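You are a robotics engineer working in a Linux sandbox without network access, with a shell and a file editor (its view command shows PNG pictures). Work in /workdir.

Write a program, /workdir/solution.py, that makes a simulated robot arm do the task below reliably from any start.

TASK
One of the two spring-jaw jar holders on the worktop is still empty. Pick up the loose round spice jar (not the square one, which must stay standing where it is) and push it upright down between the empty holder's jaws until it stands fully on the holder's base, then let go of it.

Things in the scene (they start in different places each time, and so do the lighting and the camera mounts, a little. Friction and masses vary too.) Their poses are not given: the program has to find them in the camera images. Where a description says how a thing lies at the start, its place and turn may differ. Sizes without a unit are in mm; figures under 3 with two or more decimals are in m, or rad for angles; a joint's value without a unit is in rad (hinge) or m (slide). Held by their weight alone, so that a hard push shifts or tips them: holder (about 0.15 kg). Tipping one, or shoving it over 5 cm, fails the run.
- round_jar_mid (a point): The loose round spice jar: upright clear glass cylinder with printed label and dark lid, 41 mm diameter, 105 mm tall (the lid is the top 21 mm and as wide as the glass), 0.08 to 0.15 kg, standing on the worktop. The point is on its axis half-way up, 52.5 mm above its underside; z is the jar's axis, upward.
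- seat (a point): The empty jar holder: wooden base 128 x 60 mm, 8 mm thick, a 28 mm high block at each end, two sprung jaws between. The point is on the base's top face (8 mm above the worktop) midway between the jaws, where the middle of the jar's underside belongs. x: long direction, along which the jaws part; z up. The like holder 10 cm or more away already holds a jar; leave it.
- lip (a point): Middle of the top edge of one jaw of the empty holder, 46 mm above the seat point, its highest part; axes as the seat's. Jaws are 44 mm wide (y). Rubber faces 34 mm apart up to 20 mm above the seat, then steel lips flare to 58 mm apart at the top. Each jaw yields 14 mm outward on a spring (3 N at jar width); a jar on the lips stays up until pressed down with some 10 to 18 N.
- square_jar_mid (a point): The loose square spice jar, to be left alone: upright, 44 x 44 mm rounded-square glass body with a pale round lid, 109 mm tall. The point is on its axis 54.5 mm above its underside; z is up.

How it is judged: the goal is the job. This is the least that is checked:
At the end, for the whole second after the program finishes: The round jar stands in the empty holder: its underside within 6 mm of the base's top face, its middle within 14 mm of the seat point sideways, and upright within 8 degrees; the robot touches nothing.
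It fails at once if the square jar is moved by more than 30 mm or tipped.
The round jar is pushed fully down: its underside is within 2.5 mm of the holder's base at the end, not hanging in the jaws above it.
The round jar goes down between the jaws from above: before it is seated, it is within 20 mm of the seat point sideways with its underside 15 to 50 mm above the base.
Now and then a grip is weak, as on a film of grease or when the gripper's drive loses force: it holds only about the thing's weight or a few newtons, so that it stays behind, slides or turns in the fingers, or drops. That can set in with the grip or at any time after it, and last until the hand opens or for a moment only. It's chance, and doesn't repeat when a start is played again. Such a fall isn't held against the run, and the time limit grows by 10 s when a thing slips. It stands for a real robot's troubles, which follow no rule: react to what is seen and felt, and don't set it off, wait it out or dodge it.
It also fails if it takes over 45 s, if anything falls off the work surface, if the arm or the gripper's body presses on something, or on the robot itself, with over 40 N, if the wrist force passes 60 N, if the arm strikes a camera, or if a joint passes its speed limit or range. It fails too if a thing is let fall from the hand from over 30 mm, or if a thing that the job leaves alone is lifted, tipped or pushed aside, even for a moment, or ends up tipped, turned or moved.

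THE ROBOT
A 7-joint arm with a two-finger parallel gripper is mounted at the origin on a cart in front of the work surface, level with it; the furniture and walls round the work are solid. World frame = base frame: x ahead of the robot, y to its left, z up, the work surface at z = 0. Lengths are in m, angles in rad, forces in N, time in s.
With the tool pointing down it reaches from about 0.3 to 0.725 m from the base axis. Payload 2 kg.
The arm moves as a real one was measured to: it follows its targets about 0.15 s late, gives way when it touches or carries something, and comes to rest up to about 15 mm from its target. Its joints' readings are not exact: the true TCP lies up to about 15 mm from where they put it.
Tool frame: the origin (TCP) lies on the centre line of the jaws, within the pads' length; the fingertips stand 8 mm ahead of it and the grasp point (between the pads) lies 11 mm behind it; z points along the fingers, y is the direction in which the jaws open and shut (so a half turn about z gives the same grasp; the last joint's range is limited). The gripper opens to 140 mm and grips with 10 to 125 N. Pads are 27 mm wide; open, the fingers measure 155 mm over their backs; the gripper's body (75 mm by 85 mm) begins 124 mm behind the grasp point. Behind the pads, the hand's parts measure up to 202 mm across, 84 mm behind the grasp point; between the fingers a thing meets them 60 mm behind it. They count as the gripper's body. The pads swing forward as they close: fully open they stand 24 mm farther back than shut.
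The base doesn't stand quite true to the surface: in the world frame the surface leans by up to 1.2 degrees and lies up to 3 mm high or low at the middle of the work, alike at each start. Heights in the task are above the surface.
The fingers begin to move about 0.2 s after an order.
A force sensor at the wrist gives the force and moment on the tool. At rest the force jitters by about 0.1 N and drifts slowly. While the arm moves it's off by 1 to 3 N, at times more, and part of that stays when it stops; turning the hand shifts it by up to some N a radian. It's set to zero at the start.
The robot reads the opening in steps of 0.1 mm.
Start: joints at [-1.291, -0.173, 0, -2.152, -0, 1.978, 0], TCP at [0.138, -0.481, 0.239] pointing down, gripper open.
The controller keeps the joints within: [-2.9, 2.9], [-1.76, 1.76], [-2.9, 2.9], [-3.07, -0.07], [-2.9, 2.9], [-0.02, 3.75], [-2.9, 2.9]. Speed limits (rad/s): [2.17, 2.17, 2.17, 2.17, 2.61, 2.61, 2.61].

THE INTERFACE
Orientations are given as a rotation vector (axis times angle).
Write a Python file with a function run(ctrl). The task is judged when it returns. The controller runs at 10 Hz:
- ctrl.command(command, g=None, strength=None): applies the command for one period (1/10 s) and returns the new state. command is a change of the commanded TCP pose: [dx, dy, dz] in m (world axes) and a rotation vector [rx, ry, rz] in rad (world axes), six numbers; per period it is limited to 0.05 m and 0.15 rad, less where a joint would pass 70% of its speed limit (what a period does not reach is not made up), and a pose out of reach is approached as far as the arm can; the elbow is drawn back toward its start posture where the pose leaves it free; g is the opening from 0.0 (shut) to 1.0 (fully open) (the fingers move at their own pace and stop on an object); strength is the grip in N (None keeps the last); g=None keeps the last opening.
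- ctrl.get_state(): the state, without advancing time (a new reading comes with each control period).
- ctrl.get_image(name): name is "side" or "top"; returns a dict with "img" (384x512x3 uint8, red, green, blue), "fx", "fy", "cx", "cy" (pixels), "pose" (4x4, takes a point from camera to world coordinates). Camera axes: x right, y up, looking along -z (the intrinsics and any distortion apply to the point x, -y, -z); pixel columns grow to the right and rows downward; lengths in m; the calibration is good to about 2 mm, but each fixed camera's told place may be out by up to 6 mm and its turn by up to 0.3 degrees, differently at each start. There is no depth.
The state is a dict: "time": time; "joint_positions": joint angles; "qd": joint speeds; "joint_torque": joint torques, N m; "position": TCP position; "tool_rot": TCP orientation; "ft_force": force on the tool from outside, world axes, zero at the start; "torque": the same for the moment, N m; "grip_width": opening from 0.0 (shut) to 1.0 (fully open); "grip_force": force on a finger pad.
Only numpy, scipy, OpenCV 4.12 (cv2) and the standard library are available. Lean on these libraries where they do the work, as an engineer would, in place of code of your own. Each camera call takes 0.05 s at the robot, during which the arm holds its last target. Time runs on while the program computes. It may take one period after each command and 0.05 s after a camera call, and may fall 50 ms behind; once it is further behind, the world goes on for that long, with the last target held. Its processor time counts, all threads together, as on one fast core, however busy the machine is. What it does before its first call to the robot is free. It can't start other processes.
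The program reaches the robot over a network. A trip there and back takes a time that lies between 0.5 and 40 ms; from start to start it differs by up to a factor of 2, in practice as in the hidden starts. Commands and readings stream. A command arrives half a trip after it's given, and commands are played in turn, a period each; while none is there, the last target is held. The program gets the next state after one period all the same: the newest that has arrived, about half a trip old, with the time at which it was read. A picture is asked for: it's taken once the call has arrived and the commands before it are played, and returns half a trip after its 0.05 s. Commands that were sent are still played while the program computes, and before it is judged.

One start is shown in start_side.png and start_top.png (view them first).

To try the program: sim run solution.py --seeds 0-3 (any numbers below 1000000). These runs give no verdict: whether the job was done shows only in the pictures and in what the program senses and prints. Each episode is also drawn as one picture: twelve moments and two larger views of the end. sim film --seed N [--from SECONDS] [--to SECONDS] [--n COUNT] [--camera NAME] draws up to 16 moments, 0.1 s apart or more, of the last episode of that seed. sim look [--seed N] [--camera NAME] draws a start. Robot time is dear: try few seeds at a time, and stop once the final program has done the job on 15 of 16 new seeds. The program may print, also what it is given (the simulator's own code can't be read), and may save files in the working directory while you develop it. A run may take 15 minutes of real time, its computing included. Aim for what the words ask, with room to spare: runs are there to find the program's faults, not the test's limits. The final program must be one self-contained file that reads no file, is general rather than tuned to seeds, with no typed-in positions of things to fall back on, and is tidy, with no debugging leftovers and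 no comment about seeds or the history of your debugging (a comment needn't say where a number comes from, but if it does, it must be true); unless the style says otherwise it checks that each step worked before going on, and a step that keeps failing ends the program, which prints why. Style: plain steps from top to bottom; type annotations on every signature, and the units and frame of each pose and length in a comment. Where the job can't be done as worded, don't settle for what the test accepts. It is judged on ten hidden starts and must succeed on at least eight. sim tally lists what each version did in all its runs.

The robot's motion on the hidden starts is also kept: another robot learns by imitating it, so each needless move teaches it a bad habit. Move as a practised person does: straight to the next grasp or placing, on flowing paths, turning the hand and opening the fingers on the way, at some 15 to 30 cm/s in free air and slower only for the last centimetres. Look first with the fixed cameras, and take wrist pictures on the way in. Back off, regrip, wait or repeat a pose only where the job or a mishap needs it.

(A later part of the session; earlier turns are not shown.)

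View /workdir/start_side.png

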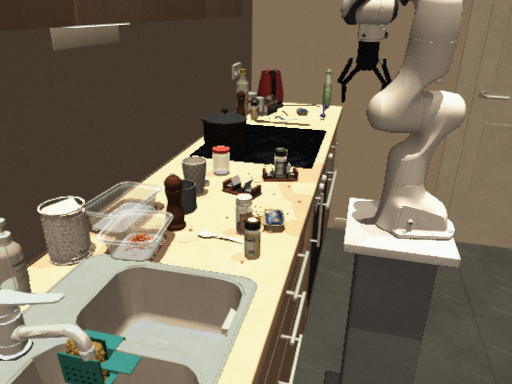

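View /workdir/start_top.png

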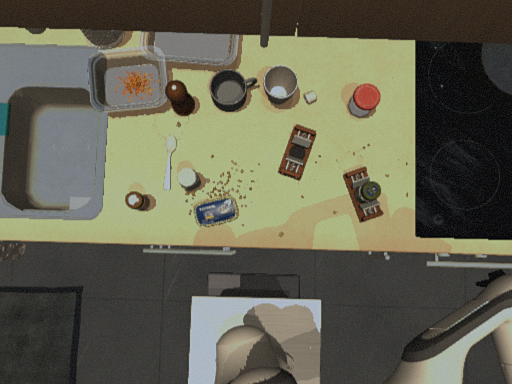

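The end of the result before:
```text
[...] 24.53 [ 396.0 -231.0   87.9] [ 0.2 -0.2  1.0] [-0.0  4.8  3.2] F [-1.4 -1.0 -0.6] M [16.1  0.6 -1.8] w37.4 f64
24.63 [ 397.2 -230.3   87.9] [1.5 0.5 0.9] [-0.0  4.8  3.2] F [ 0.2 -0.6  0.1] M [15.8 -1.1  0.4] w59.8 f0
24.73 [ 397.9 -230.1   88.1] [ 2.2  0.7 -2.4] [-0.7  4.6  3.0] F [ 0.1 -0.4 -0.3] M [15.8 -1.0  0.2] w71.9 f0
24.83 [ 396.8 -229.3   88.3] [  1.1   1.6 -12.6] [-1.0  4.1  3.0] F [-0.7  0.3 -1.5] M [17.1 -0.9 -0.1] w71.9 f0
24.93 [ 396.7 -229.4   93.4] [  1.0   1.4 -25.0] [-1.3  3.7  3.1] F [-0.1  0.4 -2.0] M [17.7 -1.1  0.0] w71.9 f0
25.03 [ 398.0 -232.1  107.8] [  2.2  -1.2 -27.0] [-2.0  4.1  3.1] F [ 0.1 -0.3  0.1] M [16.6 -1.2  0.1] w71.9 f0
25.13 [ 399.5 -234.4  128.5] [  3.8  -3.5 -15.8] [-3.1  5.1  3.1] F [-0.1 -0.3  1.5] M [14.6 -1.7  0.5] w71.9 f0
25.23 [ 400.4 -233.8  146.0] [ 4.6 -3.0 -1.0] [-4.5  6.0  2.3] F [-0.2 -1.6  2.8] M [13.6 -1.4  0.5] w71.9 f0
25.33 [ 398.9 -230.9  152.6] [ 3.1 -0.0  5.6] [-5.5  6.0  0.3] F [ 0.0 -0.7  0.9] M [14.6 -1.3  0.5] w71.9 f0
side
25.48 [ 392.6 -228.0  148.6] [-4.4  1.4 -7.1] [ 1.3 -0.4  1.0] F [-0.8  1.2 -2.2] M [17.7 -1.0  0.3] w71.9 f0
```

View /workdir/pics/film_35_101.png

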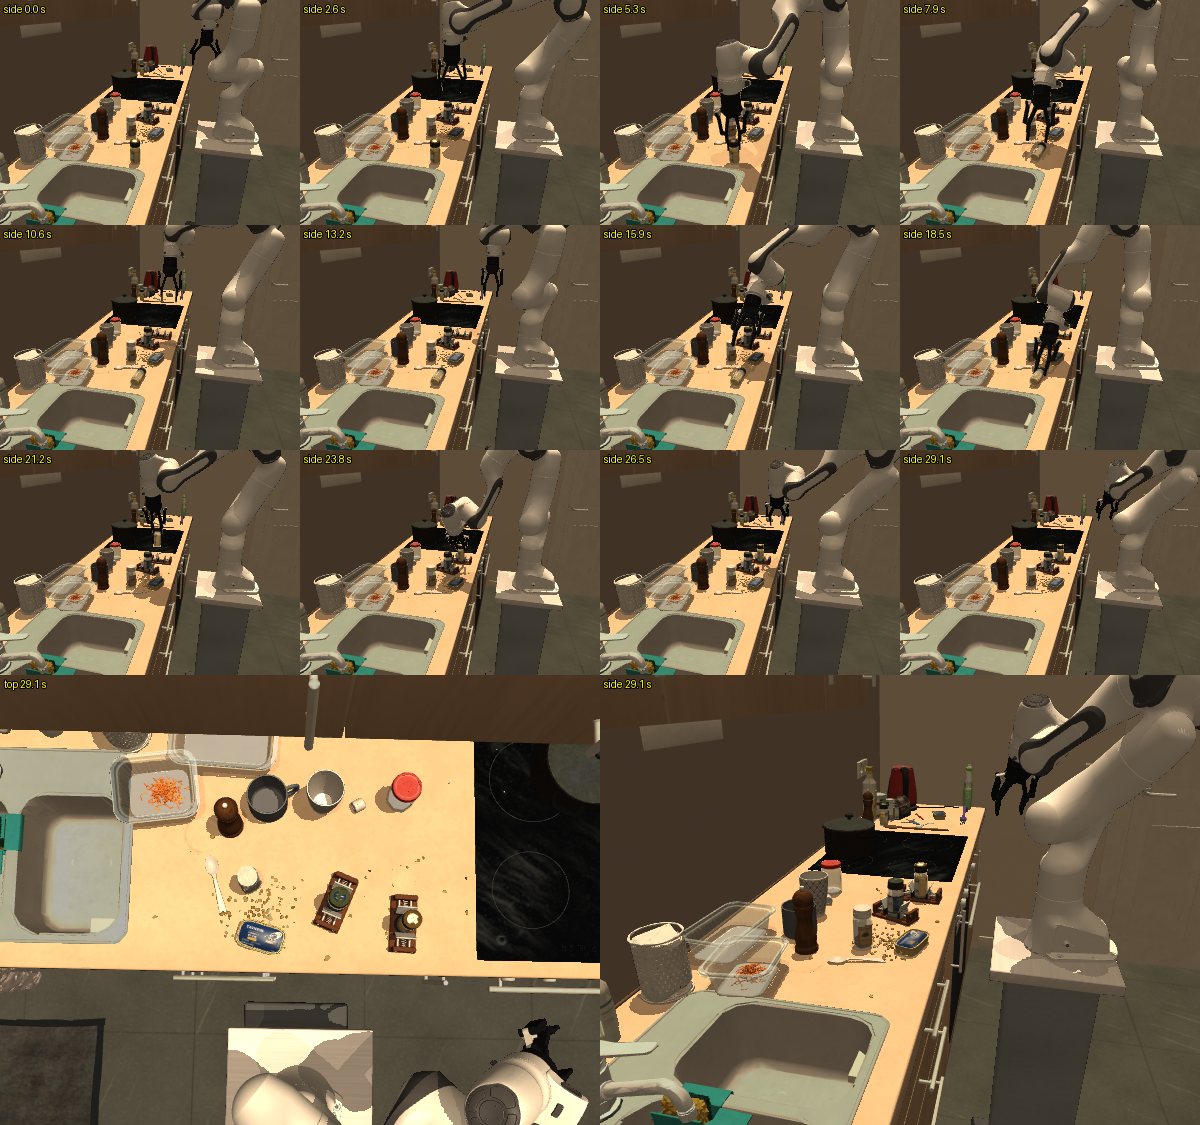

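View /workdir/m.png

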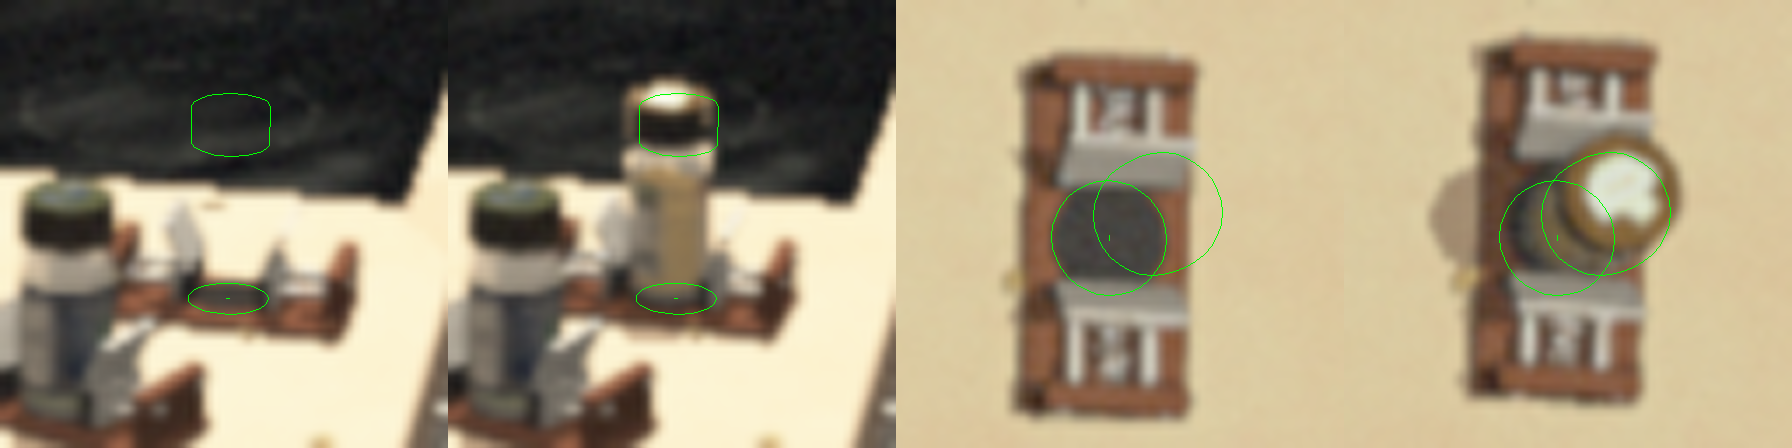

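```bash
cd /workdir && wc -l solution.py && sed -n 1,420p solution.py
```

```bash
cd /workdir && sed -n '421,$p' solution.py
```

```text
938 solution.py
"""Stand the loose round spice jar in the empty spring-jaw holder.

The jar and the holder are found in the fixed cameras. Cameras and joint readings are each
several millimetres off, so on the way in the program also sights the wrist's round cap (top
camera) and the fingers (side camera) and ties arm, cameras and things together in one
estimate. It grips the jar from above, carries it over the other jars, presses it home by
feel, lets go and checks by sight.

Units are m, rad, N and s; picture coordinates are pixels (column, row). The world frame is the
robot's base frame. A hand pose is [x, y, z, yaw, pitch]: the TCP in the world frame as the
joint readings put it, the world heading of the closing direction, and the hand's lean about
that direction (0 points straight down).
"""
from __future__ import annotations

import itertools
from dataclasses import dataclass
from typing import Any, Callable, Sequence

import cv2
import numpy as np
from scipy import interpolate, linalg, optimize, signal
from scipy.spatial.transform import Rotation

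Array = np.ndarray
UP = np.array([0.0, 0.0, 1.0])  # world frame

# Things (m).
JAR_RADIUS = 0.0205
JAR_HEIGHT = 0.105
LID_MIDDLE = 0.095  # above the jar's underside
LID_EDGE = 0.085  # the dark lid's lower edge above the jar's underside
BASE_THICKNESS = 0.008  # the seat above the worktop
LIP_HEIGHT = 0.046  # the jaws' tops above the seat

# Robot. Links are modified Denavit-Hartenberg rows: a (m), d (m), twist (quarter turns).
LINKS = ((0, 0.333, 0), (0, 0, -1), (0, 0.316, 1), (0.0825, 0, 1), (-0.0825, 0.384, -1),
         (0, 0, 1), (0.088, 0, 1))
TCP_OFFSET = 0.3429  # m along z of the last link's frame
JOINT_PLAY = np.array([0, 0.002, 0, 0, 0.009, 0.010, 0.010])  # rad by which friction holds a joint back
JOINT_LAG = np.array([-0.04, 0.035, -0.01, 0.03, 0.045, 0.06, 0.06])  # s, beyond the arm's common lag
# The robot's calibration, fitted to pictures and contacts. Each run refines it: see Scene.
JOINT_OFFSETS = (0.001, 0.002, 0.003, -0.008, 0.017, -0.007, 0.0)  # rad
WORKTOP_LEAN = (-0.001, 0.007, 0.0126)  # m, m/m, m/m
CABINET_LIMIT = 0.49  # m: beyond this world x a raised wrist nears the wall cabinet's handles
FULL_OPENING = 0.140  # m
PERIOD = 0.1  # s per command
PICTURE_TIME = 0.05  # s per camera call

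# The job. Heights and openings in m, forces in N, speeds in m/s.
GRIP_HEIGHT = 0.074  # the TCP above the jar's underside; keeps the fingertips clear of the lips
CARRY_HEIGHT = 0.140  # the carried jar's underside above the worktop; clears the other jars
TRAVEL_HEIGHT = 0.185  # the empty hand's TCP above the worktop
PICK_OPENING = 0.082
NARROW_OPENING = 0.072
GRIP_FORCE = 60.0
SEATING_FORCE = 21.0  # more than the jaws can resist
BUMP_FORCE = 14.0
FREE_SPEED = 0.28
PRESS_SPEED = 0.045
ATTEMPTS = 4
LAST_RETRY = 30.0  # s; a later one could not be finished in time


class Mishap(Exception):
    """A step did not work; the job may go on after a fresh look."""


class Failure(Exception):
    """The job cannot go on."""


# ------------------------------------------------------------------------------ geometry

def box(xs: Sequence[float], ys: Sequence[float], zs: Sequence[float]) -> Array:
    """The corners of an axis-aligned box, in the units and frame of the bounds."""
    return np.array(list(itertools.product(xs, ys, zs)), float)


def ring(radius: float, z: float = 0.0, count: int = 32) -> Array:
    """Points on a circle about the z axis, in the units of the arguments."""
    angles = np.linspace(0, 2 * np.pi, count, endpoint=False)
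    return np.c_[radius * np.cos(angles), radius * np.sin(angles), np.full(count, z)]


def transform(frame: Array, points: Array) -> Array:
    """Take points (m) from a 4x4 frame's own coordinates to the world's."""
    return points @ frame[:3, :3].T + frame[:3, 3]


def link_frames(joints: Array) -> Array:
    """World 4x4 frames (m) of the seven links for joint angles (rad); the last is the tool's."""
    frames = [np.eye(4)]
    for (a, d, twist), angle in zip(LINKS, joints):
        c, s, ct, st = np.cos(angle), np.sin(angle), 1 - abs(twist), twist
        frames.append(frames[-1] @ np.array([[c, -s, 0, a], [s * ct, c * ct, -st, -d * st],
                                             [s * st, c * st, ct, d * ct], [0, 0, 0, 1]]))
    frames[-1][:3, 3] += TCP_OFFSET * frames[-1][:3, 2]
    return np.array(frames[1:])


def hand_rotation(yaw: float, pitch: float) -> Rotation:
    """Tool-to-world rotation for a hand pose's yaw and pitch (rad)."""
    return Rotation.from_euler("ZY", [yaw - np.pi / 2, np.pi + pitch])


def finger_tip(opening: float) -> float:
    """The fingertips' z (m, tool frame) at an opening (m); they swing on 0.1 m links."""
    return 0.008 - 0.1 * (1 - np.cos(np.arcsin(opening / 0.2 - 0.049)))


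def finger_pads(opening: float, length: float) -> list[Array]:
    """The corners (m, tool frame) of the pads' last length (m) at an opening (m)."""
    tip = finger_tip(opening)
    return [box((-0.0135, 0.0135), (side * opening / 2, side * (opening / 2 + 0.0075)), (tip - length, tip))
            for side in (-1, 1)]


def holder_parts() -> list[tuple[Array, tuple[int, int, int]]]:
    """The empty holder as convex parts (m, seat frame), lowest first, each with its layer."""
    wood, steel, mat = (255, 0, 0), (0, 255, 0), (0, 0, 255)
    parts = [(box((-64, 64), (-30, 30), (-8, 0)), wood), (ring(20), mat)]  # mm
    for end in (-1, 1):
        for rod in ((-16, -10), (-4.5, 4.5), (10, 16)):
            parts.append((box((end * 19, end * 54), rod, (10,)), steel))
        parts.append((box((end * 54, end * 64), (-30, 30), (0, 20)), wood))
        parts.append((np.r_[box((end * 17, end * 19), (-22, 22), (0, 20)),
                            box((end * 29, end * 33), (-22, 22), (46,))], steel))
    return [(corners / 1000, layer) for corners, layer in parts]


HOLDER = holder_parts()
# The standing jar's dark lid, its pale logo and the glass below it (m, from the jar's underside).
LID = np.r_[ring(0.0197, LID_EDGE), ring(0.0197, 0.104)]
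LOGO = ring(0.012, JAR_HEIGHT)
NECK = np.r_[ring(0.0197, 0.061), ring(0.0197, 0.070)]
CAP_CENTRE = np.array([0.0885, 0.071, 0.0])  # m, sixth link's frame: the wrist's dark cap
CAP = CAP_CENTRE + Rotation.from_euler("xz", [np.pi / 2, -0.18]).apply(ring(0.0342))


# -------------------------------------------------------------------------------- vision

class Picture:
    """One camera picture with its calibration as told."""

    def __init__(self, name: str, shot: dict[str, Any]) -> None:
        self.name = name
        self.rgb = cv2.GaussianBlur(shot["img"].astype(np.float32), (0, 0), 0.6)
        self.gray = cv2.transform(self.rgb, np.full((1, 3), 1 / 3))
        self.focal = np.array([shot["fx"], -shot["fy"]])  # px
        self.centre = np.array([shot["cx"], shot["cy"]])  # px
        self.pose = np.array(shot["pose"])  # camera to world, m

    def project(self, points: Array, error: Array = np.zeros(6)) -> Array:
        """Pixels of world points (m); error is the camera's world shift (m) and turn (rad)."""
        axes = Rotation.from_rotvec(error[3:]).as_matrix() @ self.pose[:3, :3]
        local = (points - self.pose[:3, 3] - error[:3]) @ axes
        return self.centre + self.focal * local[..., :2] / -local[..., 2:]

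    def locate(self, pixels: Array, height: float) -> Array:
        """World points (m) seen at the pixels, given their world height (m)."""
        flat = (pixels - self.centre) / self.focal
        rays = flat @ self.pose[:3, :2].T - self.pose[:3, 2]
        return self.pose[:3, 3] + rays * (height - self.pose[2, 3]) / rays[..., 2:]

    def warmth(self) -> Array:
        """Red against blue. Shadows hardly change it; wood is warm, steel and glass are not."""
        red, _, blue = cv2.split(self.rgb)
        return (red - blue) / (red + blue + 20)

    def around(self, point: Array, radius: int) -> Array:
        """Mask of the pixels within a radius (px) of a world point (m)."""
        centre = np.round(self.project(point)).astype(int).tolist()
        return cv2.circle(np.zeros(self.gray.shape, np.uint8), centre, radius, 1, -1) > 0

    def in_reach(self) -> Array:
        """Mask of the pixels that show the worktop ahead of the robot and within its reach."""
        rows, columns = np.indices(self.gray.shape)
        x, y, _ = np.moveaxis(self.locate(np.dstack([columns, rows]), 0.0), -1, 0)  # m, world
        return (x > 0.28) & (np.hypot(x, y) < 0.725)


def correlate(image: Array, template: Array) -> Array:
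    """Normalised correlation with an odd-sized square template centred on each pixel."""
    padded = cv2.copyMakeBorder(image, *[len(template) // 2] * 4, cv2.BORDER_REPLICATE)
    return cv2.matchTemplate(padded, template.astype(np.float32), cv2.TM_CCOEFF_NORMED)


def draw_holder(top: Picture, seat: Array, yaw: float, corner: Array, size: int) -> Array:
    """Wood, steel and mat coverage of a square patch for a seat point (m, world) and yaw (rad)."""
    scale = 4
    canvas = np.zeros((size * scale, size * scale, 3), np.uint8)
    turn = Rotation.from_euler("z", yaw)
    for corners, layer in HOLDER:
        pixels = (top.project(turn.apply(corners) + seat) - corner + 0.5) * scale - 0.5
        hull = cv2.convexHull(np.round(pixels * 16).astype(np.int32))
        cv2.fillConvexPoly(canvas, hull, layer, shift=4)
    patch = cv2.resize(canvas, (size, size), interpolation=cv2.INTER_AREA)
    return cv2.GaussianBlur(patch.astype(np.float32) / 255, (0, 0), 0.8)


def fit_holder(top: Picture, warmth: Array, seat: Array, yaw: float) -> tuple[float, Array]:
    """Refine an empty holder's pose: the share of the patch it explains, and the seat's pixel."""
    size = 73  # px
    corner = np.round(top.project(seat)).astype(int) - size // 2
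    near = cv2.dilate(draw_holder(top, seat, yaw, corner, size).sum(2), np.ones((7, 7))) > 0.5
    seen = cv2.getRectSubPix(warmth, (size, size), (corner + size // 2).tolist())[near]
    unit = np.array([0.001, 0.001, 0.0])  # m, world: the fit moves in mm and in 0.02 rad

    def misfit(move: Array) -> Array:
        wood, steel, mat = draw_holder(top, seat + move * unit, yaw + move[2] * 0.02, corner, size)[near].T
        layers = np.c_[wood, steel + mat, np.ones(len(seen))]
        return (layers @ np.linalg.lstsq(layers, seen, rcond=None)[0] - seen) / seen.std()

    def slopes(move: Array) -> Array:
        return np.transpose([misfit(move + d) - misfit(move - d) for d in np.eye(3) / 2])

    fit = optimize.least_squares(misfit, np.zeros(3), slopes, x_scale=5, xtol=0.01, max_nfev=10)
    return 1 - np.mean(fit.fun ** 2), top.project(seat + fit.x * unit)


def find_seat(top: Picture, area: Array) -> Array | None:
    """The pixel, in a masked area, of the empty holder's seat point; the full holder fits worse."""
    warmth = top.warmth()
    middle = top.locate(top.centre, BASE_THICKNESS)  # m, world
    yaws = np.radians(np.arange(-90, 90, 10))
    scores = np.array([correlate(warmth, draw_holder(top, middle, yaw, top.centre - 32, 65) @ [1, -1, -1])
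                       for yaw in yaws])
    best = (scores.max(axis=0) + 1) * area
    fits = []
    for _ in range(2):
        column, row = cv2.minMaxLoc(best)[3]
        cv2.circle(best, (column, row), 30, 0, -1)
        seat = top.locate(np.array([column, row]), BASE_THICKNESS)
        fits.append(fit_holder(top, warmth, seat, yaws[scores[:, row, column].argmax()]))
    explained, pixel = max(fits, key=lambda fit: fit[0])
    return pixel if explained > 0.62 else None


def find_lid(top: Picture, area: Array) -> tuple[float, Array]:
    """The score and pixel of what, in a masked area, is most like a brown ring round a pale logo."""
    rim = top.project(top.locate(top.centre, JAR_HEIGHT) + [JAR_RADIUS, 0, 0])
    radius = np.hypot(*np.mgrid[-13:14, -13:14]) / np.linalg.norm(rim - top.centre)  # lid radii
    steps = [0.45, 0.7, 0.9, 1.1]
    shade = np.log(top.gray + 10)
    logo, brown = radius < 0.45, abs(radius - 0.85) < 0.12
    contrast = cv2.filter2D(shade, -1, logo / logo.sum() - brown / brown.sum())
    score = (correlate(top.warmth(), np.interp(radius, steps, [-1, 1, 1, 0])[6:-6, 6:-6])
             + correlate(shade, np.interp(radius, steps, [1, -1, -1, 0.4])) + np.clip(contrast, -1, 1)) / 3
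    _, best, _, pixel = cv2.minMaxLoc(score * area)
    return best, np.array(pixel)


def find_lying_jar(before: Picture, top: Picture) -> tuple[Array, Array] | None:
    """The middle of the lid (m, world) and the axis, toward the lid, of a jar that has fallen over."""
    cooling = np.clip((before.warmth() - top.warmth()) / 0.1, -1, 1)
    darkening = np.clip(1 - top.gray / (before.gray + 1), 0, 1)
    black = darkening ** 2 * (1 + cooling / 2) * top.in_reach()  # shadows darken less and don't cool
    _, best, _, peak = cv2.minMaxLoc(cv2.GaussianBlur(black, (0, 0), 2.5))
    if best < 0.2:
        return None
    _, labels = cv2.connectedComponents(np.uint8(cv2.GaussianBlur(black, (0, 0), 1) > 0.65 * best))
    rows, columns = np.nonzero(labels == labels[peak[::-1]])
    lid = top.locate(np.array([columns.mean(), rows.mean()]), JAR_RADIUS)
    axes = ring(1.0, count=120)
    glass = np.array(list(itertools.product(np.linspace(0.014, 0.09, 20), np.linspace(-0.018, 0.018, 9))))
    points = lid - glass[:, :1] * axes[:, None] + glass[:, 1:] * np.cross(UP, axes)[:, None]
    change = np.maximum(cooling, -cooling / 2)
    cover = cv2.remap(change, np.float32(top.project(points)), None, cv2.INTER_LINEAR).mean(axis=1)
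    return (lid, axes[cover.argmax()]) if cover.max() > 0.3 else None


def is_cluttered(before: Picture, top: Picture, corners: Array) -> bool:
    """Whether a bulky grey or blue thing stands in both pictures within a convex area (m, world)."""
    cool = [warmth < np.median(warmth[top.in_reach()]) - 0.06 for warmth in (before.warmth(), top.warmth())]
    things = cv2.morphologyEx(np.uint8(cool[0] & cool[1]), cv2.MORPH_OPEN, np.ones((7, 7)))
    area = cv2.fillConvexPoly(np.zeros_like(things), cv2.convexHull(np.int32(top.project(corners))), 1)
    return np.count_nonzero(things & area) > 10


@dataclass
class Pattern:
    """Convex solids (m, world) that look darker or paler than their surroundings, or must be absent."""
    dark: Sequence[Array] = ()
    pale: Sequence[Array] = ()
    absent: Sequence[Array] = ()


def outline_scores(gradient: Array, shape: Array, shifts: Array) -> Array:
    """How sharply brightness rises out of a convex shape (px) at each shift (px), summed round it."""
    points, normals = [], []
    hull = cv2.convexHull(shape.astype(np.float32))[:, 0]
    for start, side in zip(hull, np.roll(hull, -1, axis=0) - hull):
        count = int(np.ceil(np.linalg.norm(side) / 1.5))
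        points += [start + side * (i + 0.5) / count for i in range(count)]
        normals += [np.array([side[1], -side[0]]) / count] * count
    lengths = np.linalg.norm(normals, axis=1)
    sampled = cv2.remap(gradient, np.float32(shifts[:, None] + points), None, cv2.INTER_CUBIC)
    return np.sqrt(np.maximum((sampled * normals).sum(axis=2) / lengths, 0)) @ lengths


def match_pattern(picture: Picture, error: Array, pattern: Pattern, reach: int) -> Array | None:
    """The shift (px, up to reach) from where a pattern should show to where it does.

    Pale marks count double: they are small, but the clutter is mostly dark.
    """
    gradient = cv2.merge([cv2.Sobel(picture.gray, cv2.CV_32F, *order, scale=1 / 8)
                          for order in ((1, 0), (0, 1))])
    dark, pale, absent = [[picture.project(solid, error) for solid in solids]
                          for solids in (pattern.dark, pattern.pale, pattern.absent)]
    shift = np.zeros(2)
    for steps in (np.arange(-reach, reach + 1.0), np.linspace(-1, 1, 21)):
        shifts = shift + np.array(list(itertools.product(steps, steps)))
        scores = (sum(outline_scores(gradient, shape, shifts) for shape in dark)
                  + 2 * sum(outline_scores(-gradient, shape, shifts) for shape in pale))
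        best = np.argmax(scores - sum(outline_scores(gradient, shape, shifts) for shape in absent))
        shift = shifts[best]
    girth = sum(cv2.arcLength(cv2.convexHull(np.float32(shape)), True) for shape in dark + 2 * pale)  # px
    return shift if scores[best] / girth > 3.0 else None


def find_lid_edge(side: Picture, error: Array, underside: Array, low: float, high: float) -> float | None:
    """How far (m, low to high) an upright jar is above an expected underside (m, world).

    The mark is the step from the black lid to the pale glass. The lowest one counts, since the
    background above the lid can show such steps too and the glass below it can't.
    """
    toward = side.pose[:3, 3] - underside
    angles = np.arctan2(toward[1], toward[0]) + np.linspace(-0.5, 0.5, 7)
    front = underside + JAR_RADIUS * np.c_[np.cos(angles), np.sin(angles), np.zeros(7)]
    band = 12  # mm of lid and of glass that are compared
    rises = np.arange(round(low * 1000) - band, round(high * 1000) + band + 1) / 1000
    pixels = side.project(front + (LID_EDGE + rises)[:, None, None] * UP, error)
    profile = cv2.remap(side.gray, np.float32(pixels), None, cv2.INTER_LINEAR).mean(axis=1)
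    sums = np.convolve(profile, np.ones(band) / band, "valid")
    glass, lid = sums[:-band - 1], sums[band + 1:]
    peaks, _ = signal.find_peaks((glass - lid) * (glass > 2 * lid), height=20, prominence=10)
    return rises[band + peaks[0]] if len(peaks) else None


# ------------------------------------------------------------------------------ estimate

class Scene:
    """A Kalman estimate of everything that isn't known exactly, all in the world frame."""

    JOINTS = slice(0, 7)  # rad, true angles less readings
    CAMERA = {"top": slice(7, 13), "side": slice(13, 19)}  # m and rad, true pose less told
    WORKTOP = slice(19, 22)  # height (m) at the middle of the arm's reach, slopes along x and y
    JAR = slice(22, 24)  # m, x and y of the middle of the jar's underside
    SEAT = slice(24, 26)  # m, x and y of the seat point

    def __init__(self) -> None:
        self.mean = np.zeros(26)
        self.reset_calibration()
        self.jar_rise = 0.0  # m, the middle of the jar's underside above the worktop
        self.jar_axis = UP  # from the jar's underside to its lid

    def reset_calibration(self) -> None:
        """Forget what sightings have told about the joints, the cameras and the worktop."""
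        camera = [0.003] * 3 + [0.0025] * 3  # m and rad
        self.mean[:self.JAR.start] = np.r_[JOINT_OFFSETS, np.zeros(12), WORKTOP_LEAN]
        self.covariance = np.diag([0.005] * 7 + camera * 2 + [0.0015, 0.005, 0.003] + [0.02] * 4) ** 2

    def above_worktop(self, state: Array, xy: Array, height: float) -> Array:
        """The world point (m) at a height (m) over the worktop."""
        return np.r_[xy, height + state[self.WORKTOP] @ [1, xy[0] - 0.5, xy[1]]]

    def jar(self, state: Array) -> Array:
        """The middle of the jar's underside (m, world) where it last rested."""
        return self.above_worktop(state, state[self.JAR], self.jar_rise)

    def seat(self, state: Array) -> Array:
        """The seat point (m, world)."""
        return self.above_worktop(state, state[self.SEAT], BASE_THICKNESS)

    def frames(self, state: Array, joints: Array) -> Array:
        """The links' true world frames (m) for joint readings (rad)."""
        return link_frames(joints + state[self.JOINTS])

    def error(self, picture: Picture) -> Array:
        """The world shift (m) and turn (rad) of the picture's camera from its told pose."""
        return self.mean[self.CAMERA[picture.name]]

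    def guess(self, part: slice, point: Array, spread: float = 0.02) -> None:
        """Forget where the jar or the seat was and start from a world point and a spread (m)."""
        self.mean[part] = point[:2]
        self.covariance[part, :] = self.covariance[:, part] = 0
        self.covariance[part, part] = np.eye(2) * spread ** 2

    def observe(self, picture: Picture, point: Callable[[Array], Array], pixel: Array,
                noise: tuple[float, float]) -> bool:
        """Take in the pixel (noise in px) at which a world point was seen, unless it is far off."""
        def predict(state: Array) -> Array:
            return picture.project(point(state), state[self.CAMERA[picture.name]])

        slopes = optimize.approx_fprime(self.mean, predict, 1e-6)
        surprise = pixel - predict(self.mean)
        spread = slopes @ self.covariance @ slopes.T + np.diag(noise) ** 2
        if surprise @ linalg.solve(spread, surprise) > 25:
            return False
        gain = self.covariance @ slopes.T @ linalg.inv(spread)
        self.mean = self.mean + gain @ surprise
        self.covariance = self.covariance - gain @ spread @ gain.T
        return True

    def sight(self, picture: Picture, point: Callable[[Array], Array], pattern: Pattern, reach: int,
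              noise: tuple[float, float] = (0.4, 0.4)) -> bool:
        """Look for a pattern that carries a world point, within reach (px) of the estimate."""
        shift = match_pattern(picture, self.error(picture), pattern, reach)
        if shift is None:
            return False
        pixel = picture.project(point(self.mean), self.error(picture)) + shift
        return self.observe(picture, point, pixel, noise)

    def sight_lid(self, picture: Picture, reach: int) -> bool:
        """Sight the standing jar's lid within reach (px); from the side, together with its logo."""
        jar = self.jar(self.mean)
        pattern = Pattern([LID + jar], [LOGO + jar] if picture.name == "side" else [])
        return self.sight(picture, lambda state: self.jar(state) + LID_MIDDLE * UP, pattern, reach)
```

```text
    def sight_cap(self, top: Picture, joints: Array) -> bool:
        """Sight the wrist's cap at joint readings (rad)."""
        pattern = Pattern([transform(self.frames(self.mean, joints)[5], CAP)])
        return self.sight(top, lambda state: transform(self.frames(state, joints)[5], CAP_CENTRE), pattern, 14)

    def sight_fingers(self, side: Picture, joints: Array, opening: float) -> bool:
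        """Sight the fingertips, with nothing beyond them, at joint readings (rad) and an opening (m)."""
        pads, tip = finger_pads(opening, 0.025), finger_tip(opening) * UP  # m, tool frame
        tool = self.frames(self.mean, joints)[6]
        pattern = Pattern(dark=[transform(tool, pad) for pad in pads],
                          absent=[transform(tool, pad + 0.036 * UP) for pad in pads])
        return self.sight(side, lambda state: transform(self.frames(state, joints)[6], tip),
                          pattern, 6, (0.4, 0.9))

    def sight_held_jar(self, side: Picture, joints: Array, underside: Array) -> bool:
        """Sight the pale glass between the pads; the jar's underside is in the tool frame (m)."""
        def point(state: Array) -> Array:
            return transform(self.frames(state, joints)[6], underside) + LID_EDGE * UP

        pattern = Pattern(pale=[NECK + point(self.mean) - LID_EDGE * UP])
        return self.sight(side, point, pattern, 5, (0.3, 3.0))

    def aim(self, point: Array, held: Array, turn: Array, joints: Array) -> Array:
        """The hand pose, of given yaw and pitch, that puts a tool-frame point on a world one (m)."""
        read, true = link_frames(joints)[6], self.frames(self.mean, joints)[6]
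        arm = true[:3, :3] @ read[:3, :3].T @ hand_rotation(*turn).apply(held)
        return np.r_[point - arm - (true - read)[:3, 3], turn]


# -------------------------------------------------------------------------------- motion

def plan_path(poses: list[Array], speeds: list[float], end_speed: float = 0.0) -> interpolate.BSpline:
    """Hand pose against time (s), by legs of given speeds (m/s) with the corners rounded."""
    acceleration = 0.7  # m/s^2
    scale = np.array([1, 1, 1, 0.3, 0.3])  # a radian of turn counts as 0.3 m
    corners = np.array(poses) * scale
    along = np.linspace(0, 1, 40)[1:, None]
    points, limits = [corners[0]], [0.0]
    for i in range(1, len(corners) - 1):
        # The rounding takes up to 0.09 m of a level leg and 0.045 m of a vertical one.
        enter, leave = [corners[i] + leg / max(2.05, np.linalg.norm(leg / [0.09, 0.09, 0.045, 0.09, 0.09]))
                        for leg in corners[[i - 1, i + 1]] - corners[i]]
        points += list(points[-1] + (enter - points[-1]) * along)
        points += list((1 - along) ** 2 * enter + 2 * along * (1 - along) * corners[i] + along ** 2 * leave)
        limits += [speeds[i - 1]] * len(along) + list(np.linspace(speeds[i - 1], speeds[i], len(along)))
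    points += list(points[-1] + (corners[-1] - points[-1]) * along)
    limits += [speeds[-1]] * (len(along) - 1) + [end_speed]
    steps = np.linalg.norm(np.diff(points, axis=0), axis=1) + 1e-9  # m
    travelled = np.r_[0, np.cumsum(steps)]
    apart = abs(travelled[:, None] - travelled)
    speed = np.sqrt(np.min(np.square(limits) + 2 * acceleration * apart, axis=1))
    times = np.r_[0, np.cumsum(2 * steps / (speed[1:] + speed[:-1]))]
    return interpolate.make_interp_spline(times, np.array(points) / scale, k=1)


def way_over(start: Array, end: Array) -> list[Array]:
    """Hand poses from start up to the end's height and across, clear of the base and the cabinet."""
    way = [start] if start[2] > end[2] - 0.01 else [start, shifted(start, end[2] - start[2])]
    line = np.linspace(way[-1], end, 5)
    bow = 0.38 / np.hypot(*line[2, :2]) - 1  # keeps the middle 0.38 m from the base axis
    if bow > 0 and np.linalg.norm((end - start)[:2]) > 0.4:
        line[:, :2] *= 1 + bow * np.array([[0], [0.7], [1], [0.7], [0]])
        way += list(line[1:-1])
    return [start] + [np.r_[min(pose[0], CABINET_LIMIT), pose[1:]] for pose in way[1:] + [end]]


def shifted(pose: Array, rise: float) -> Array:
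    """The hand pose raised by a world height (m)."""
    return pose + np.r_[rise * UP, 0, 0]


@dataclass
class Glance:
    """A picture to take on the move, once the path's pose meets a condition."""
    when: Callable[[Array], bool]
    camera: str
    use: Callable[[Picture, Array], Any]  # is given the picture and its joint readings (rad)


class Arm:
    """Steers the arm to hand poses, making up for its friction and sag."""

    def __init__(self, ctrl: Any) -> None:
        self.ctrl = ctrl
        self.state = ctrl.get_state()
        self.sent_position = np.array(self.state["position"])  # m, world: the controller's target
        self.sent_rotation = Rotation.from_rotvec(self.state["tool_rot"])
        closing = self.sent_rotation.apply([0, 1, 0])
        self.pose = np.r_[self.sent_position, np.arctan2(closing[1], closing[0]) % (2 * np.pi), 0]
        self.home = self.pose  # out of the cameras' way
        self.recent = [self.pose] * 3
        self.trim = np.zeros(6)  # m and rad, world: added to the target
        self.heading = np.zeros(7)  # which way each joint last moved, -1 to 1

    @property
    def joints(self) -> Array:
        """Joint readings (rad)."""
        return np.array(self.state["joint_positions"])

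    @property
    def opening(self) -> float:
        """The gap between the pads (m)."""
        return self.state["grip_width"] * FULL_OPENING

    @property
    def force(self) -> Array:
        """The force on the tool (N, world axes)."""
        return np.array(self.state["ft_force"])

    def holds_jar(self) -> bool:
        """Whether the fingers stand at the jar's width."""
        return 0.033 < self.opening < 0.046

    def picture(self, camera: str) -> Picture:
        """Take a picture."""
        return Picture(camera, self.ctrl.get_image(camera))

    def step(self, pose: Array, opening: float | None = None, strength: float | None = None,
             steer: Sequence[float] = (1, 1, 1)) -> None:
        """Head for a hand pose for one period; steer picks the world axes that are corrected."""
        rotation = hand_rotation(*pose[3:])
        frames = link_frames(self.joints)
        axes = frames[:, :3, 2]
        jacobian = np.c_[np.cross(axes, frames[6, :3, 3] - frames[:, :3, 3]), axes].T
        motion = np.r_[pose[:3] - self.pose[:3], (rotation * hand_rotation(*self.pose[3:]).inv()).as_rotvec()]
        turns = np.linalg.pinv(jacobian) @ motion * all(steer)
        self.heading += (np.sign(turns) - self.heading) * (1 - np.exp(-abs(turns) / 0.004))
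        lead = self.trim + jacobian @ (JOINT_PLAY * self.heading + JOINT_LAG * turns / PERIOD)
        position, target = pose[:3] + lead[:3], Rotation.from_rotvec(lead[3:]) * rotation
        change = np.r_[position - self.sent_position, (target * self.sent_rotation.inv()).as_rotvec()]
        self.state = self.ctrl.command(change, g=None if opening is None else opening / FULL_OPENING,
                                       strength=strength)
        self.pose, self.sent_position, self.sent_rotation = pose, position, target

        # The arm is due where it was sent 0.15 s ago. Lag along the path is no error.
        self.recent = self.recent[1:] + [pose]
        due = (self.recent[0] + self.recent[1]) / 2
        velocity = (pose - self.recent[0])[:3] / (2 * PERIOD)
        miss = due[:3] - self.state["position"]
        miss -= velocity * (miss @ velocity) / (velocity @ velocity + 0.05 ** 2)
        twist = (hand_rotation(*due[3:]) * Rotation.from_rotvec(self.state["tool_rot"]).inv()).as_rotvec()
        self.trim = np.clip(self.trim + np.r_[0.3 * miss * steer, 0.1 * twist * all(steer)], -0.035, 0.035)

    def follow(self, path: interpolate.BSpline, opening: float | None = None,
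               goal: Callable[[], Array] | None = None, glances: Sequence[Glance] = (),
               check: Callable[[], None] | None = None) -> None:
        """Run along a path, bending it toward a goal pose that glances on the way may move."""
        duration, time, pending = path.t[-1], 0.0, list(glances)
        bend = np.zeros(5)
        taken = None
        while time < duration or taken:
            due = next((g for g in pending if g.when(path(min(time + PERIOD, duration)))), None)
            time = min(time + PERIOD + (PICTURE_TIME if due else 0), duration)
            if goal:
                bend += np.clip((goal() - path(duration) - bend) * 0.6, -0.008, 0.008)
            before = self.state
            self.step(path(time) + bend, opening)
            if taken:
                taken[0].use(taken[1], self.joints_at_picture(before))
            if check:
                check()
            if np.linalg.norm(self.force) > BUMP_FORCE:
                raise Mishap("the hand bumped into something")
            taken = (due, self.picture(due.camera)) if due else None
            pending = [g for g in pending if g is not due]

    def joints_at_picture(self, before: dict[str, Any]) -> Array:
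        """Joint readings (rad) at a picture taken between the given state and the present one."""
        ends = [[state[key] for state in (before, self.state)] for key in ("time", "joint_positions", "qd")]
        return interpolate.CubicHermiteSpline(*ends)(self.state["time"] - PERIOD - PICTURE_TIME)

    def open_fingers(self, opening: float) -> None:
        """Open to a gap (m) without moving, and wait until the pads are off the jar."""
        for _ in range(10):
            self.step(self.pose, opening, steer=(0, 0, 0))
            if self.opening > 0.052:
                return
        raise Failure("the fingers do not open")

    def close_fingers(self) -> None:
        """Close gently on the jar without moving, then grip it firmly."""
        for _ in range(10):
            self.step(self.pose, 0.0, GRIP_FORCE / 2)
            if self.state["grip_force"] > GRIP_FORCE / 4 or self.opening < 0.03:
                break
        self.step(self.pose, 0.0, GRIP_FORCE)
        if not self.holds_jar():
            raise Mishap("the fingers did not close on the jar")

    def unload(self) -> None:
        """Take the target back to where the arm is, which halts it and takes off any load."""
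        here = np.r_[self.state["position"], self.pose[3:]]
        self.step((self.pose + here) / 2, steer=(0, 0, 0))
        self.pose = here


# --------------------------------------------------------------------------------- steps

@dataclass
class Grip:
    """How the jar sits in the hand."""
    underside: Array  # m, tool frame: the middle of the jar's underside
    pitch: float  # rad: the hand's pitch at which the jar is upright
    pose: Array  # the hand pose at which it was taken

    def is_under(self, pose: Array, within: float = 0.03) -> bool:
        """Whether a hand pose is within a level distance (m) of where the jar was taken."""
        return np.linalg.norm((pose - self.pose)[:2]) < within


def facing_yaw(side: Picture, point: Array) -> float:
    """The yaw (rad) that shows the side camera both fingers apart at a world point (m)."""
    ray = point - side.pose[:3, 3]
    return (np.arctan2(ray[1], ray[0]) - np.pi / 2) % (2 * np.pi)


def at_holder(scene: Scene, point: Array) -> bool:
    """Whether a world point (m) lies over the empty holder's jaws."""
    return np.linalg.norm((point - scene.seat(scene.mean))[:2]) < 0.03


def locate_seat(scene: Scene, top: Picture, area: Array) -> bool:
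    """Find the empty holder in a masked area of the top picture."""
    pixel = find_seat(top, area)
    if pixel is None:
        return False
    scene.guess(Scene.SEAT, top.locate(pixel, BASE_THICKNESS))
    return scene.observe(top, scene.seat, pixel, (0.3, 0.3))


def locate_standing_jar(scene: Scene, top: Picture, side: Picture, area: Array) -> bool:
    """Find the round jar, in a masked area of the top picture, standing on the worktop or in the jaws."""
    score, pixel = find_lid(top, area)
    if score < 0.6:
        return False
    in_jaws = at_holder(scene, top.locate(pixel, JAR_HEIGHT))
    scene.jar_rise, scene.jar_axis = 0.0, UP
    if in_jaws:
        rise = find_lid_edge(side, scene.error(side), scene.seat(scene.mean), -0.01, 0.04)
        scene.jar_rise = BASE_THICKNESS + max(rise or 0.0, 0.0)
    scene.guess(Scene.JAR, top.locate(pixel, scene.jar_rise + JAR_HEIGHT))
    if in_jaws:  # the dark holder blurs the lid's outline
        return scene.observe(top, lambda state: scene.jar(state) + JAR_HEIGHT * UP, pixel, (1.0, 1.0))
    if not scene.sight_lid(top, 6):
        return False
    scene.sight_lid(side, 9)
    return True


def locate_lying_jar(scene: Scene, before: Picture, top: Picture) -> None:
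    """Find the fallen jar by what has changed, and make sure that the hand can get at it."""
    found = find_lying_jar(before, top)
    if found is None:
        raise Failure("the round jar is nowhere in sight")
    lid, axis = found
    scene.jar_rise, scene.jar_axis = JAR_RADIUS, axis
    scene.guess(Scene.JAR, lid - LID_MIDDLE * axis)
    scene.observe(top, lambda state: scene.jar(state) + LID_MIDDLE * axis, top.project(lid), (0.7, 0.7))
    wrist = lid + 0.26 * axis  # m, world: under the wrist when the hand leans over the lid
    if np.hypot(*wrist[:2]) < 0.3 or wrist[0] > CABINET_LIMIT + 0.04:
        raise Failure("the fallen jar points at the robot or the cabinet, so the hand can't lean over it")
    fingers = box((-0.03, 0.04), (-0.05, 0.05), (0,)) @ np.array([axis, np.cross(UP, axis), UP])
    if is_cluttered(before, top, lid + fingers):
        raise Failure("there is no room for the fingers beside the fallen jar")


def grasp_turn(scene: Scene, yaw: float) -> Array:
    """Yaw and pitch (rad) for gripping the jar: straight down at the given yaw if it stands.

    For a lying jar the hand leans 45 degrees over the lid; leaning as far the other way then
    stands the jar up.
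    """
    if scene.jar_axis[2] > 0.5:
        return np.array([yaw, 0.0])
    across = np.arctan2(scene.jar_axis[1], scene.jar_axis[0]) + np.pi / 2
    half_turns = round((yaw - across) / np.pi)
    return np.array([across + half_turns * np.pi, (-1) ** half_turns * np.pi / 4])


def pick(arm: Arm, scene: Scene, yaw: float) -> Grip:
    """Come down over the jar, sighting the hand on the way, and close on it."""
    turn = grasp_turn(scene, yaw)
    lying = turn[1] != 0
    reach = GRIP_HEIGHT + (0.008 if lying else 0.0)  # m; a leaning pad's corner hangs lower
    held = hand_rotation(*turn).inv().apply(-reach * scene.jar_axis)  # m, tool frame

    def goal() -> Array:
        return scene.aim(scene.jar(scene.mean), held, turn, arm.joints)

    def below(height: float) -> Callable[[Array], bool]:
        return lambda pose: np.linalg.norm((pose - end)[:2]) < 0.03 and pose[2] - end[2] < height

    def use_fingers(side: Picture, joints: Array) -> None:
        scene.sight_fingers(side, joints, arm.opening)

    end = goal()
    if np.linalg.norm((arm.pose - end)[[0, 1, 3, 4]]) < 0.015:
        arm.follow(plan_path([arm.pose, end], [0.12]), None, goal)
    else:
        way = way_over(arm.pose, np.r_[end[:2], TRAVEL_HEIGHT, turn])
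        path = plan_path(way + [shifted(end, 0.035), end], [FREE_SPEED] * (len(way) - 1) + [0.14, 0.08])
        glances = [Glance(below(0.08), "top", scene.sight_cap),
                   Glance(below(0.05), "side", use_fingers), Glance(below(0.025), "side", use_fingers)]
        arm.follow(path, NARROW_OPENING if lying else PICK_OPENING, goal, glances)
    for _ in range(10):
        arm.step(goal())
        if np.linalg.norm(arm.pose[:3] - arm.state["position"]) < 0.004:
            break
        if lying and arm.force[2] > 4:  # the fingertips have touched down
            arm.unload()
            break
    else:
        raise Mishap("the hand did not get down to the jar")
    arm.close_fingers()
    tool = scene.frames(scene.mean, arm.joints)[6]
    underside = transform(linalg.inv(tool), scene.jar(scene.mean)) * [1, 0, 1]  # the pads centre it
    return Grip(underside, -turn[1], arm.pose)


def carry(arm: Arm, scene: Scene, grip: Grip, yaw: float) -> None:
    """Take the jar over the other jars to just above the lips, watching it for sliding."""
    turn = np.array([np.pi if grip.pitch else yaw, grip.pitch])  # a leaning hand leans along the cabinet
    hover = LIP_HEIGHT + 0.014  # m, the jar's underside above the seat

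    def goal() -> Array:
        return scene.aim(scene.seat(scene.mean) + hover * UP, grip.underside, turn, arm.joints)

    def check_grip() -> None:
        if not arm.holds_jar():
            raise Mishap("the jar slipped out of the fingers")
        if arm.state["grip_force"] < 0.8 * GRIP_FORCE and grip.is_under(arm.pose):
            raise Mishap("the grip went weak on lifting")

    def use_jar(side: Picture, joints: Array) -> None:
        tool = scene.frames(scene.mean, joints)[6]
        rise = find_lid_edge(side, scene.error(side), transform(tool, grip.underside), -0.04, 0.01)
        if rise is not None and abs(rise) > 0.006:
            grip.underside = grip.underside + tool[:3, :3].T @ (rise * UP)
        if rise is not None:
            scene.sight_held_jar(side, joints, grip.underside)

    end = goal()
    over = shifted(end, CARRY_HEIGHT - BASE_THICKNESS - hover)
    way = way_over(arm.pose, over)
    path = plan_path(way + [end], [0.2] + [FREE_SPEED] * (len(way) - 2) + [0.15], PRESS_SPEED)
    glances = [Glance(lambda pose: pose[2] > over[2] - 0.03 and abs(pose[4] - grip.pitch) < 0.03,
                      "side", use_jar),
               Glance(lambda pose: np.linalg.norm((pose - end)[:2]) < 0.03, "side", use_jar),
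               Glance(lambda pose: np.linalg.norm((pose - end)[:3]) < 0.025, "top", scene.sight_cap)]
    check_grip()
    arm.follow(path, None, goal, glances, check_grip)


def push_down(arm: Arm, scene: Scene, grip: Grip) -> bool:
    """Push until something firm stops the jar (True) or the fingers are down at the lips (False)."""
    seat = scene.seat(scene.mean)
    pads = np.concatenate(finger_pads(2 * JAR_RADIUS, 0.01))  # m, tool frame
    last = arm.state
    for _ in range(60):
        tool = scene.frames(scene.mean, arm.joints)[6]
        underside = transform(tool, grip.underside) - seat  # m, world axes
        if not arm.holds_jar():
            raise Mishap("the jar slipped out of the fingers")
        stalled = last["position"][2] - arm.state["position"][2] < 0.001
        if min(arm.force[2], last["ft_force"][2] + 8) > (SEATING_FORCE if stalled else SEATING_FORCE + 10):
            return True
        if transform(tool, pads)[:, 2].min() - seat[2] < LIP_HEIGHT + 0.007:
            return False
        speed = PRESS_SPEED
        if underside[2] > LIP_HEIGHT - 0.006 and arm.force[2] < 5:  # line up before entering the lips
            speed *= np.interp(np.linalg.norm(underside[:2]), [0.003, 0.007], [1, 0.1])
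        pose = scene.aim(seat, grip.underside, arm.pose[3:], arm.joints)
        pose[2] = arm.pose[2] - speed * PERIOD
        last = arm.state
        arm.step(pose, steer=(1, 1, 0))
    raise Mishap("the jar did not get down to the base")


def regrip(arm: Arm, scene: Scene, grip: Grip) -> None:
    """Take the jar higher up after the fingers slid down it; briskly, as on the lips it soon tips."""
    arm.unload()
    arm.step(arm.pose, steer=(0, 0, 0))
    side, seat = arm.picture("side"), scene.seat(scene.mean)
    rise = find_lid_edge(side, scene.error(side), seat, -0.01, 0.04)
    if rise is None:
        raise Mishap("the jar turned in the fingers")
    underside = seat + max(rise, 0.0) * UP  # m, world
    start, end = arm.pose, scene.aim(underside, grip.underside, arm.pose[3:], arm.joints)
    for share in (0.0, 0.4, 0.8):
        arm.step(start + share * (end - start), 0.05)
    arm.step(end, 0.0)
    arm.close_fingers()


def press(arm: Arm, scene: Scene, grip: Grip) -> None:
    """Push the jar down between the jaws until the base stops it."""
    for regrips_left in (2, 1, 0):
        if push_down(arm, scene, grip):
            break
        if not regrips_left:
            raise Failure("the fingers keep sliding down the jar")
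        print("The fingers slid down the jar; gripping it afresh.")
        regrip(arm, scene, grip)
    seat = scene.seat(scene.mean)
    height = (transform(scene.frames(scene.mean, arm.joints)[6], grip.underside) - seat)[2]  # m
    if height > 0.008:  # either the jar is jammed, or it had slid down in the fingers
        side = arm.picture("side")
        rise = find_lid_edge(side, scene.error(side), seat, -0.01, 0.055)
        if rise is None or rise > 0.008:
            raise Mishap("the jar stopped short of the base")


def let_go(arm: Arm) -> None:
    """Take the load off, open the fingers and rise clear of the jar."""
    arm.unload()
    arm.open_fingers(NARROW_OPENING)
    arm.follow(plan_path([arm.pose, shifted(arm.pose, 0.06)], [0.2]))
    arm.step(arm.pose)


def check_seated(arm: Arm, scene: Scene) -> None:
    """See that the lid is where a seated jar's belongs."""
    side = arm.picture("side")
    rise = find_lid_edge(side, scene.error(side), scene.seat(scene.mean), -0.015, 0.055)
    if rise is None or abs(rise) > 0.008:
        raise Mishap("the jar is not seen standing on the holder's base")
    print(f"The jar stands in the holder; its lid is seen {rise * 1000:+.0f} mm from the seated height.")


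def put_back(arm: Arm, grip: Grip) -> None:
    """Lower the jar to where it was picked, or until it touches down if it has slid."""
    path = plan_path([arm.pose, np.r_[grip.pose[:2], (arm.pose[2] + grip.pose[2]) / 2, grip.pose[3:]],
                      grip.pose], [0.12, 0.06])
    for time in np.arange(PERIOD, path.t[-1] + 2 * PERIOD, PERIOD):
        arm.step(path(min(time, path.t[-1])))
        if arm.force[2] > 5:
            arm.unload()
            return


def still_stands(arm: Arm, scene: Scene) -> bool:
    """Whether the side camera shows the jar standing about where it was picked; notes the spot."""
    side = arm.picture("side")
    scene.guess(Scene.JAR, scene.jar(scene.mean), 0.006)
    return (scene.jar_axis[2] > 0.5 and scene.sight_lid(side, 5)
            and find_lid_edge(side, scene.error(side), scene.jar(scene.mean), -0.005, 0.005) is not None)


def recover(arm: Arm, scene: Scene, grip: Grip | None, first_top: Picture) -> Grip | None:
    """After a mishap, find the things again. Returns the grip if the jar stays in the hand."""
    near_pick = grip is not None and grip.is_under(arm.pose, 0.08)
    if near_pick or np.linalg.norm(arm.force) > 6:
        arm.unload()
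    if arm.holds_jar() and near_pick:
        put_back(arm, grip)
    if grip is None or near_pick or not arm.holds_jar():
        grip = None
        arm.open_fingers(NARROW_OPENING)
        if near_pick and still_stands(arm, scene):
            return None
    way = way_over(arm.pose, arm.home)
    arm.follow(plan_path(way, [0.2] + [FREE_SPEED] * (len(way) - 2)))
    arm.step(arm.pose)
    top, side = arm.picture("top"), arm.picture("side")
    near_seat = top.around(scene.seat(scene.mean), 20)
    if grip:  # the jar missed the jaws, so some sighting was wrong
        scene.reset_calibration()
        if not locate_seat(scene, top, near_seat):
            raise Failure("the empty holder is no longer in sight")
        return grip
    locate_seat(scene, top, near_seat)  # if the jar hides the holder, the old estimate stands
    changed = cv2.GaussianBlur(abs(top.gray - first_top.gray), (0, 0), 4) > 12
    area = changed & top.in_reach() | top.around(scene.jar(scene.mean) + JAR_HEIGHT * UP, 10)
    if not locate_standing_jar(scene, top, side, area):
        locate_lying_jar(scene, first_top, top)
    return None


def stow_jar(arm: Arm) -> None:
    """Look, pick, carry, press, let go and check; after a mishap, look again and go on."""
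    scene = Scene()
    top, side = arm.picture("top"), arm.picture("side")
    if not locate_seat(scene, top, top.in_reach()):
        raise Failure("no empty holder is in sight")
    if not locate_standing_jar(scene, top, side, top.in_reach()):
        raise Failure("no loose round jar is in sight")
    yaw = facing_yaw(side, scene.jar(scene.mean))
    grip, mishap = None, None
    for _ in range(ATTEMPTS):
        try:
            if mishap:
                grip = recover(arm, scene, grip, top)
            grip = grip or pick(arm, scene, yaw)
            if scene.jar_axis[2] < 0.5 or not at_holder(scene, arm.pose[:3]):
                carry(arm, scene, grip, yaw)
            press(arm, scene, grip)
            grip = None
            let_go(arm)
            check_seated(arm, scene)
            return
        except Mishap as caught:
            mishap = caught
            print(f"At {arm.state['time']:.1f} s {mishap}.")
        if arm.state["time"] > LAST_RETRY:
            break
    raise Failure(f"no tries are left, and {mishap}")


def run(ctrl: Any) -> None:
    """Do the job, or stop and say why not."""
    cv2.setNumThreads(1)
    arm = Arm(ctrl)
    try:
        stow_jar(arm)
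    except Failure as failure:
        arm.unload()
        arm.step(arm.pose)
        print(f"Giving up: {failure}.")
```

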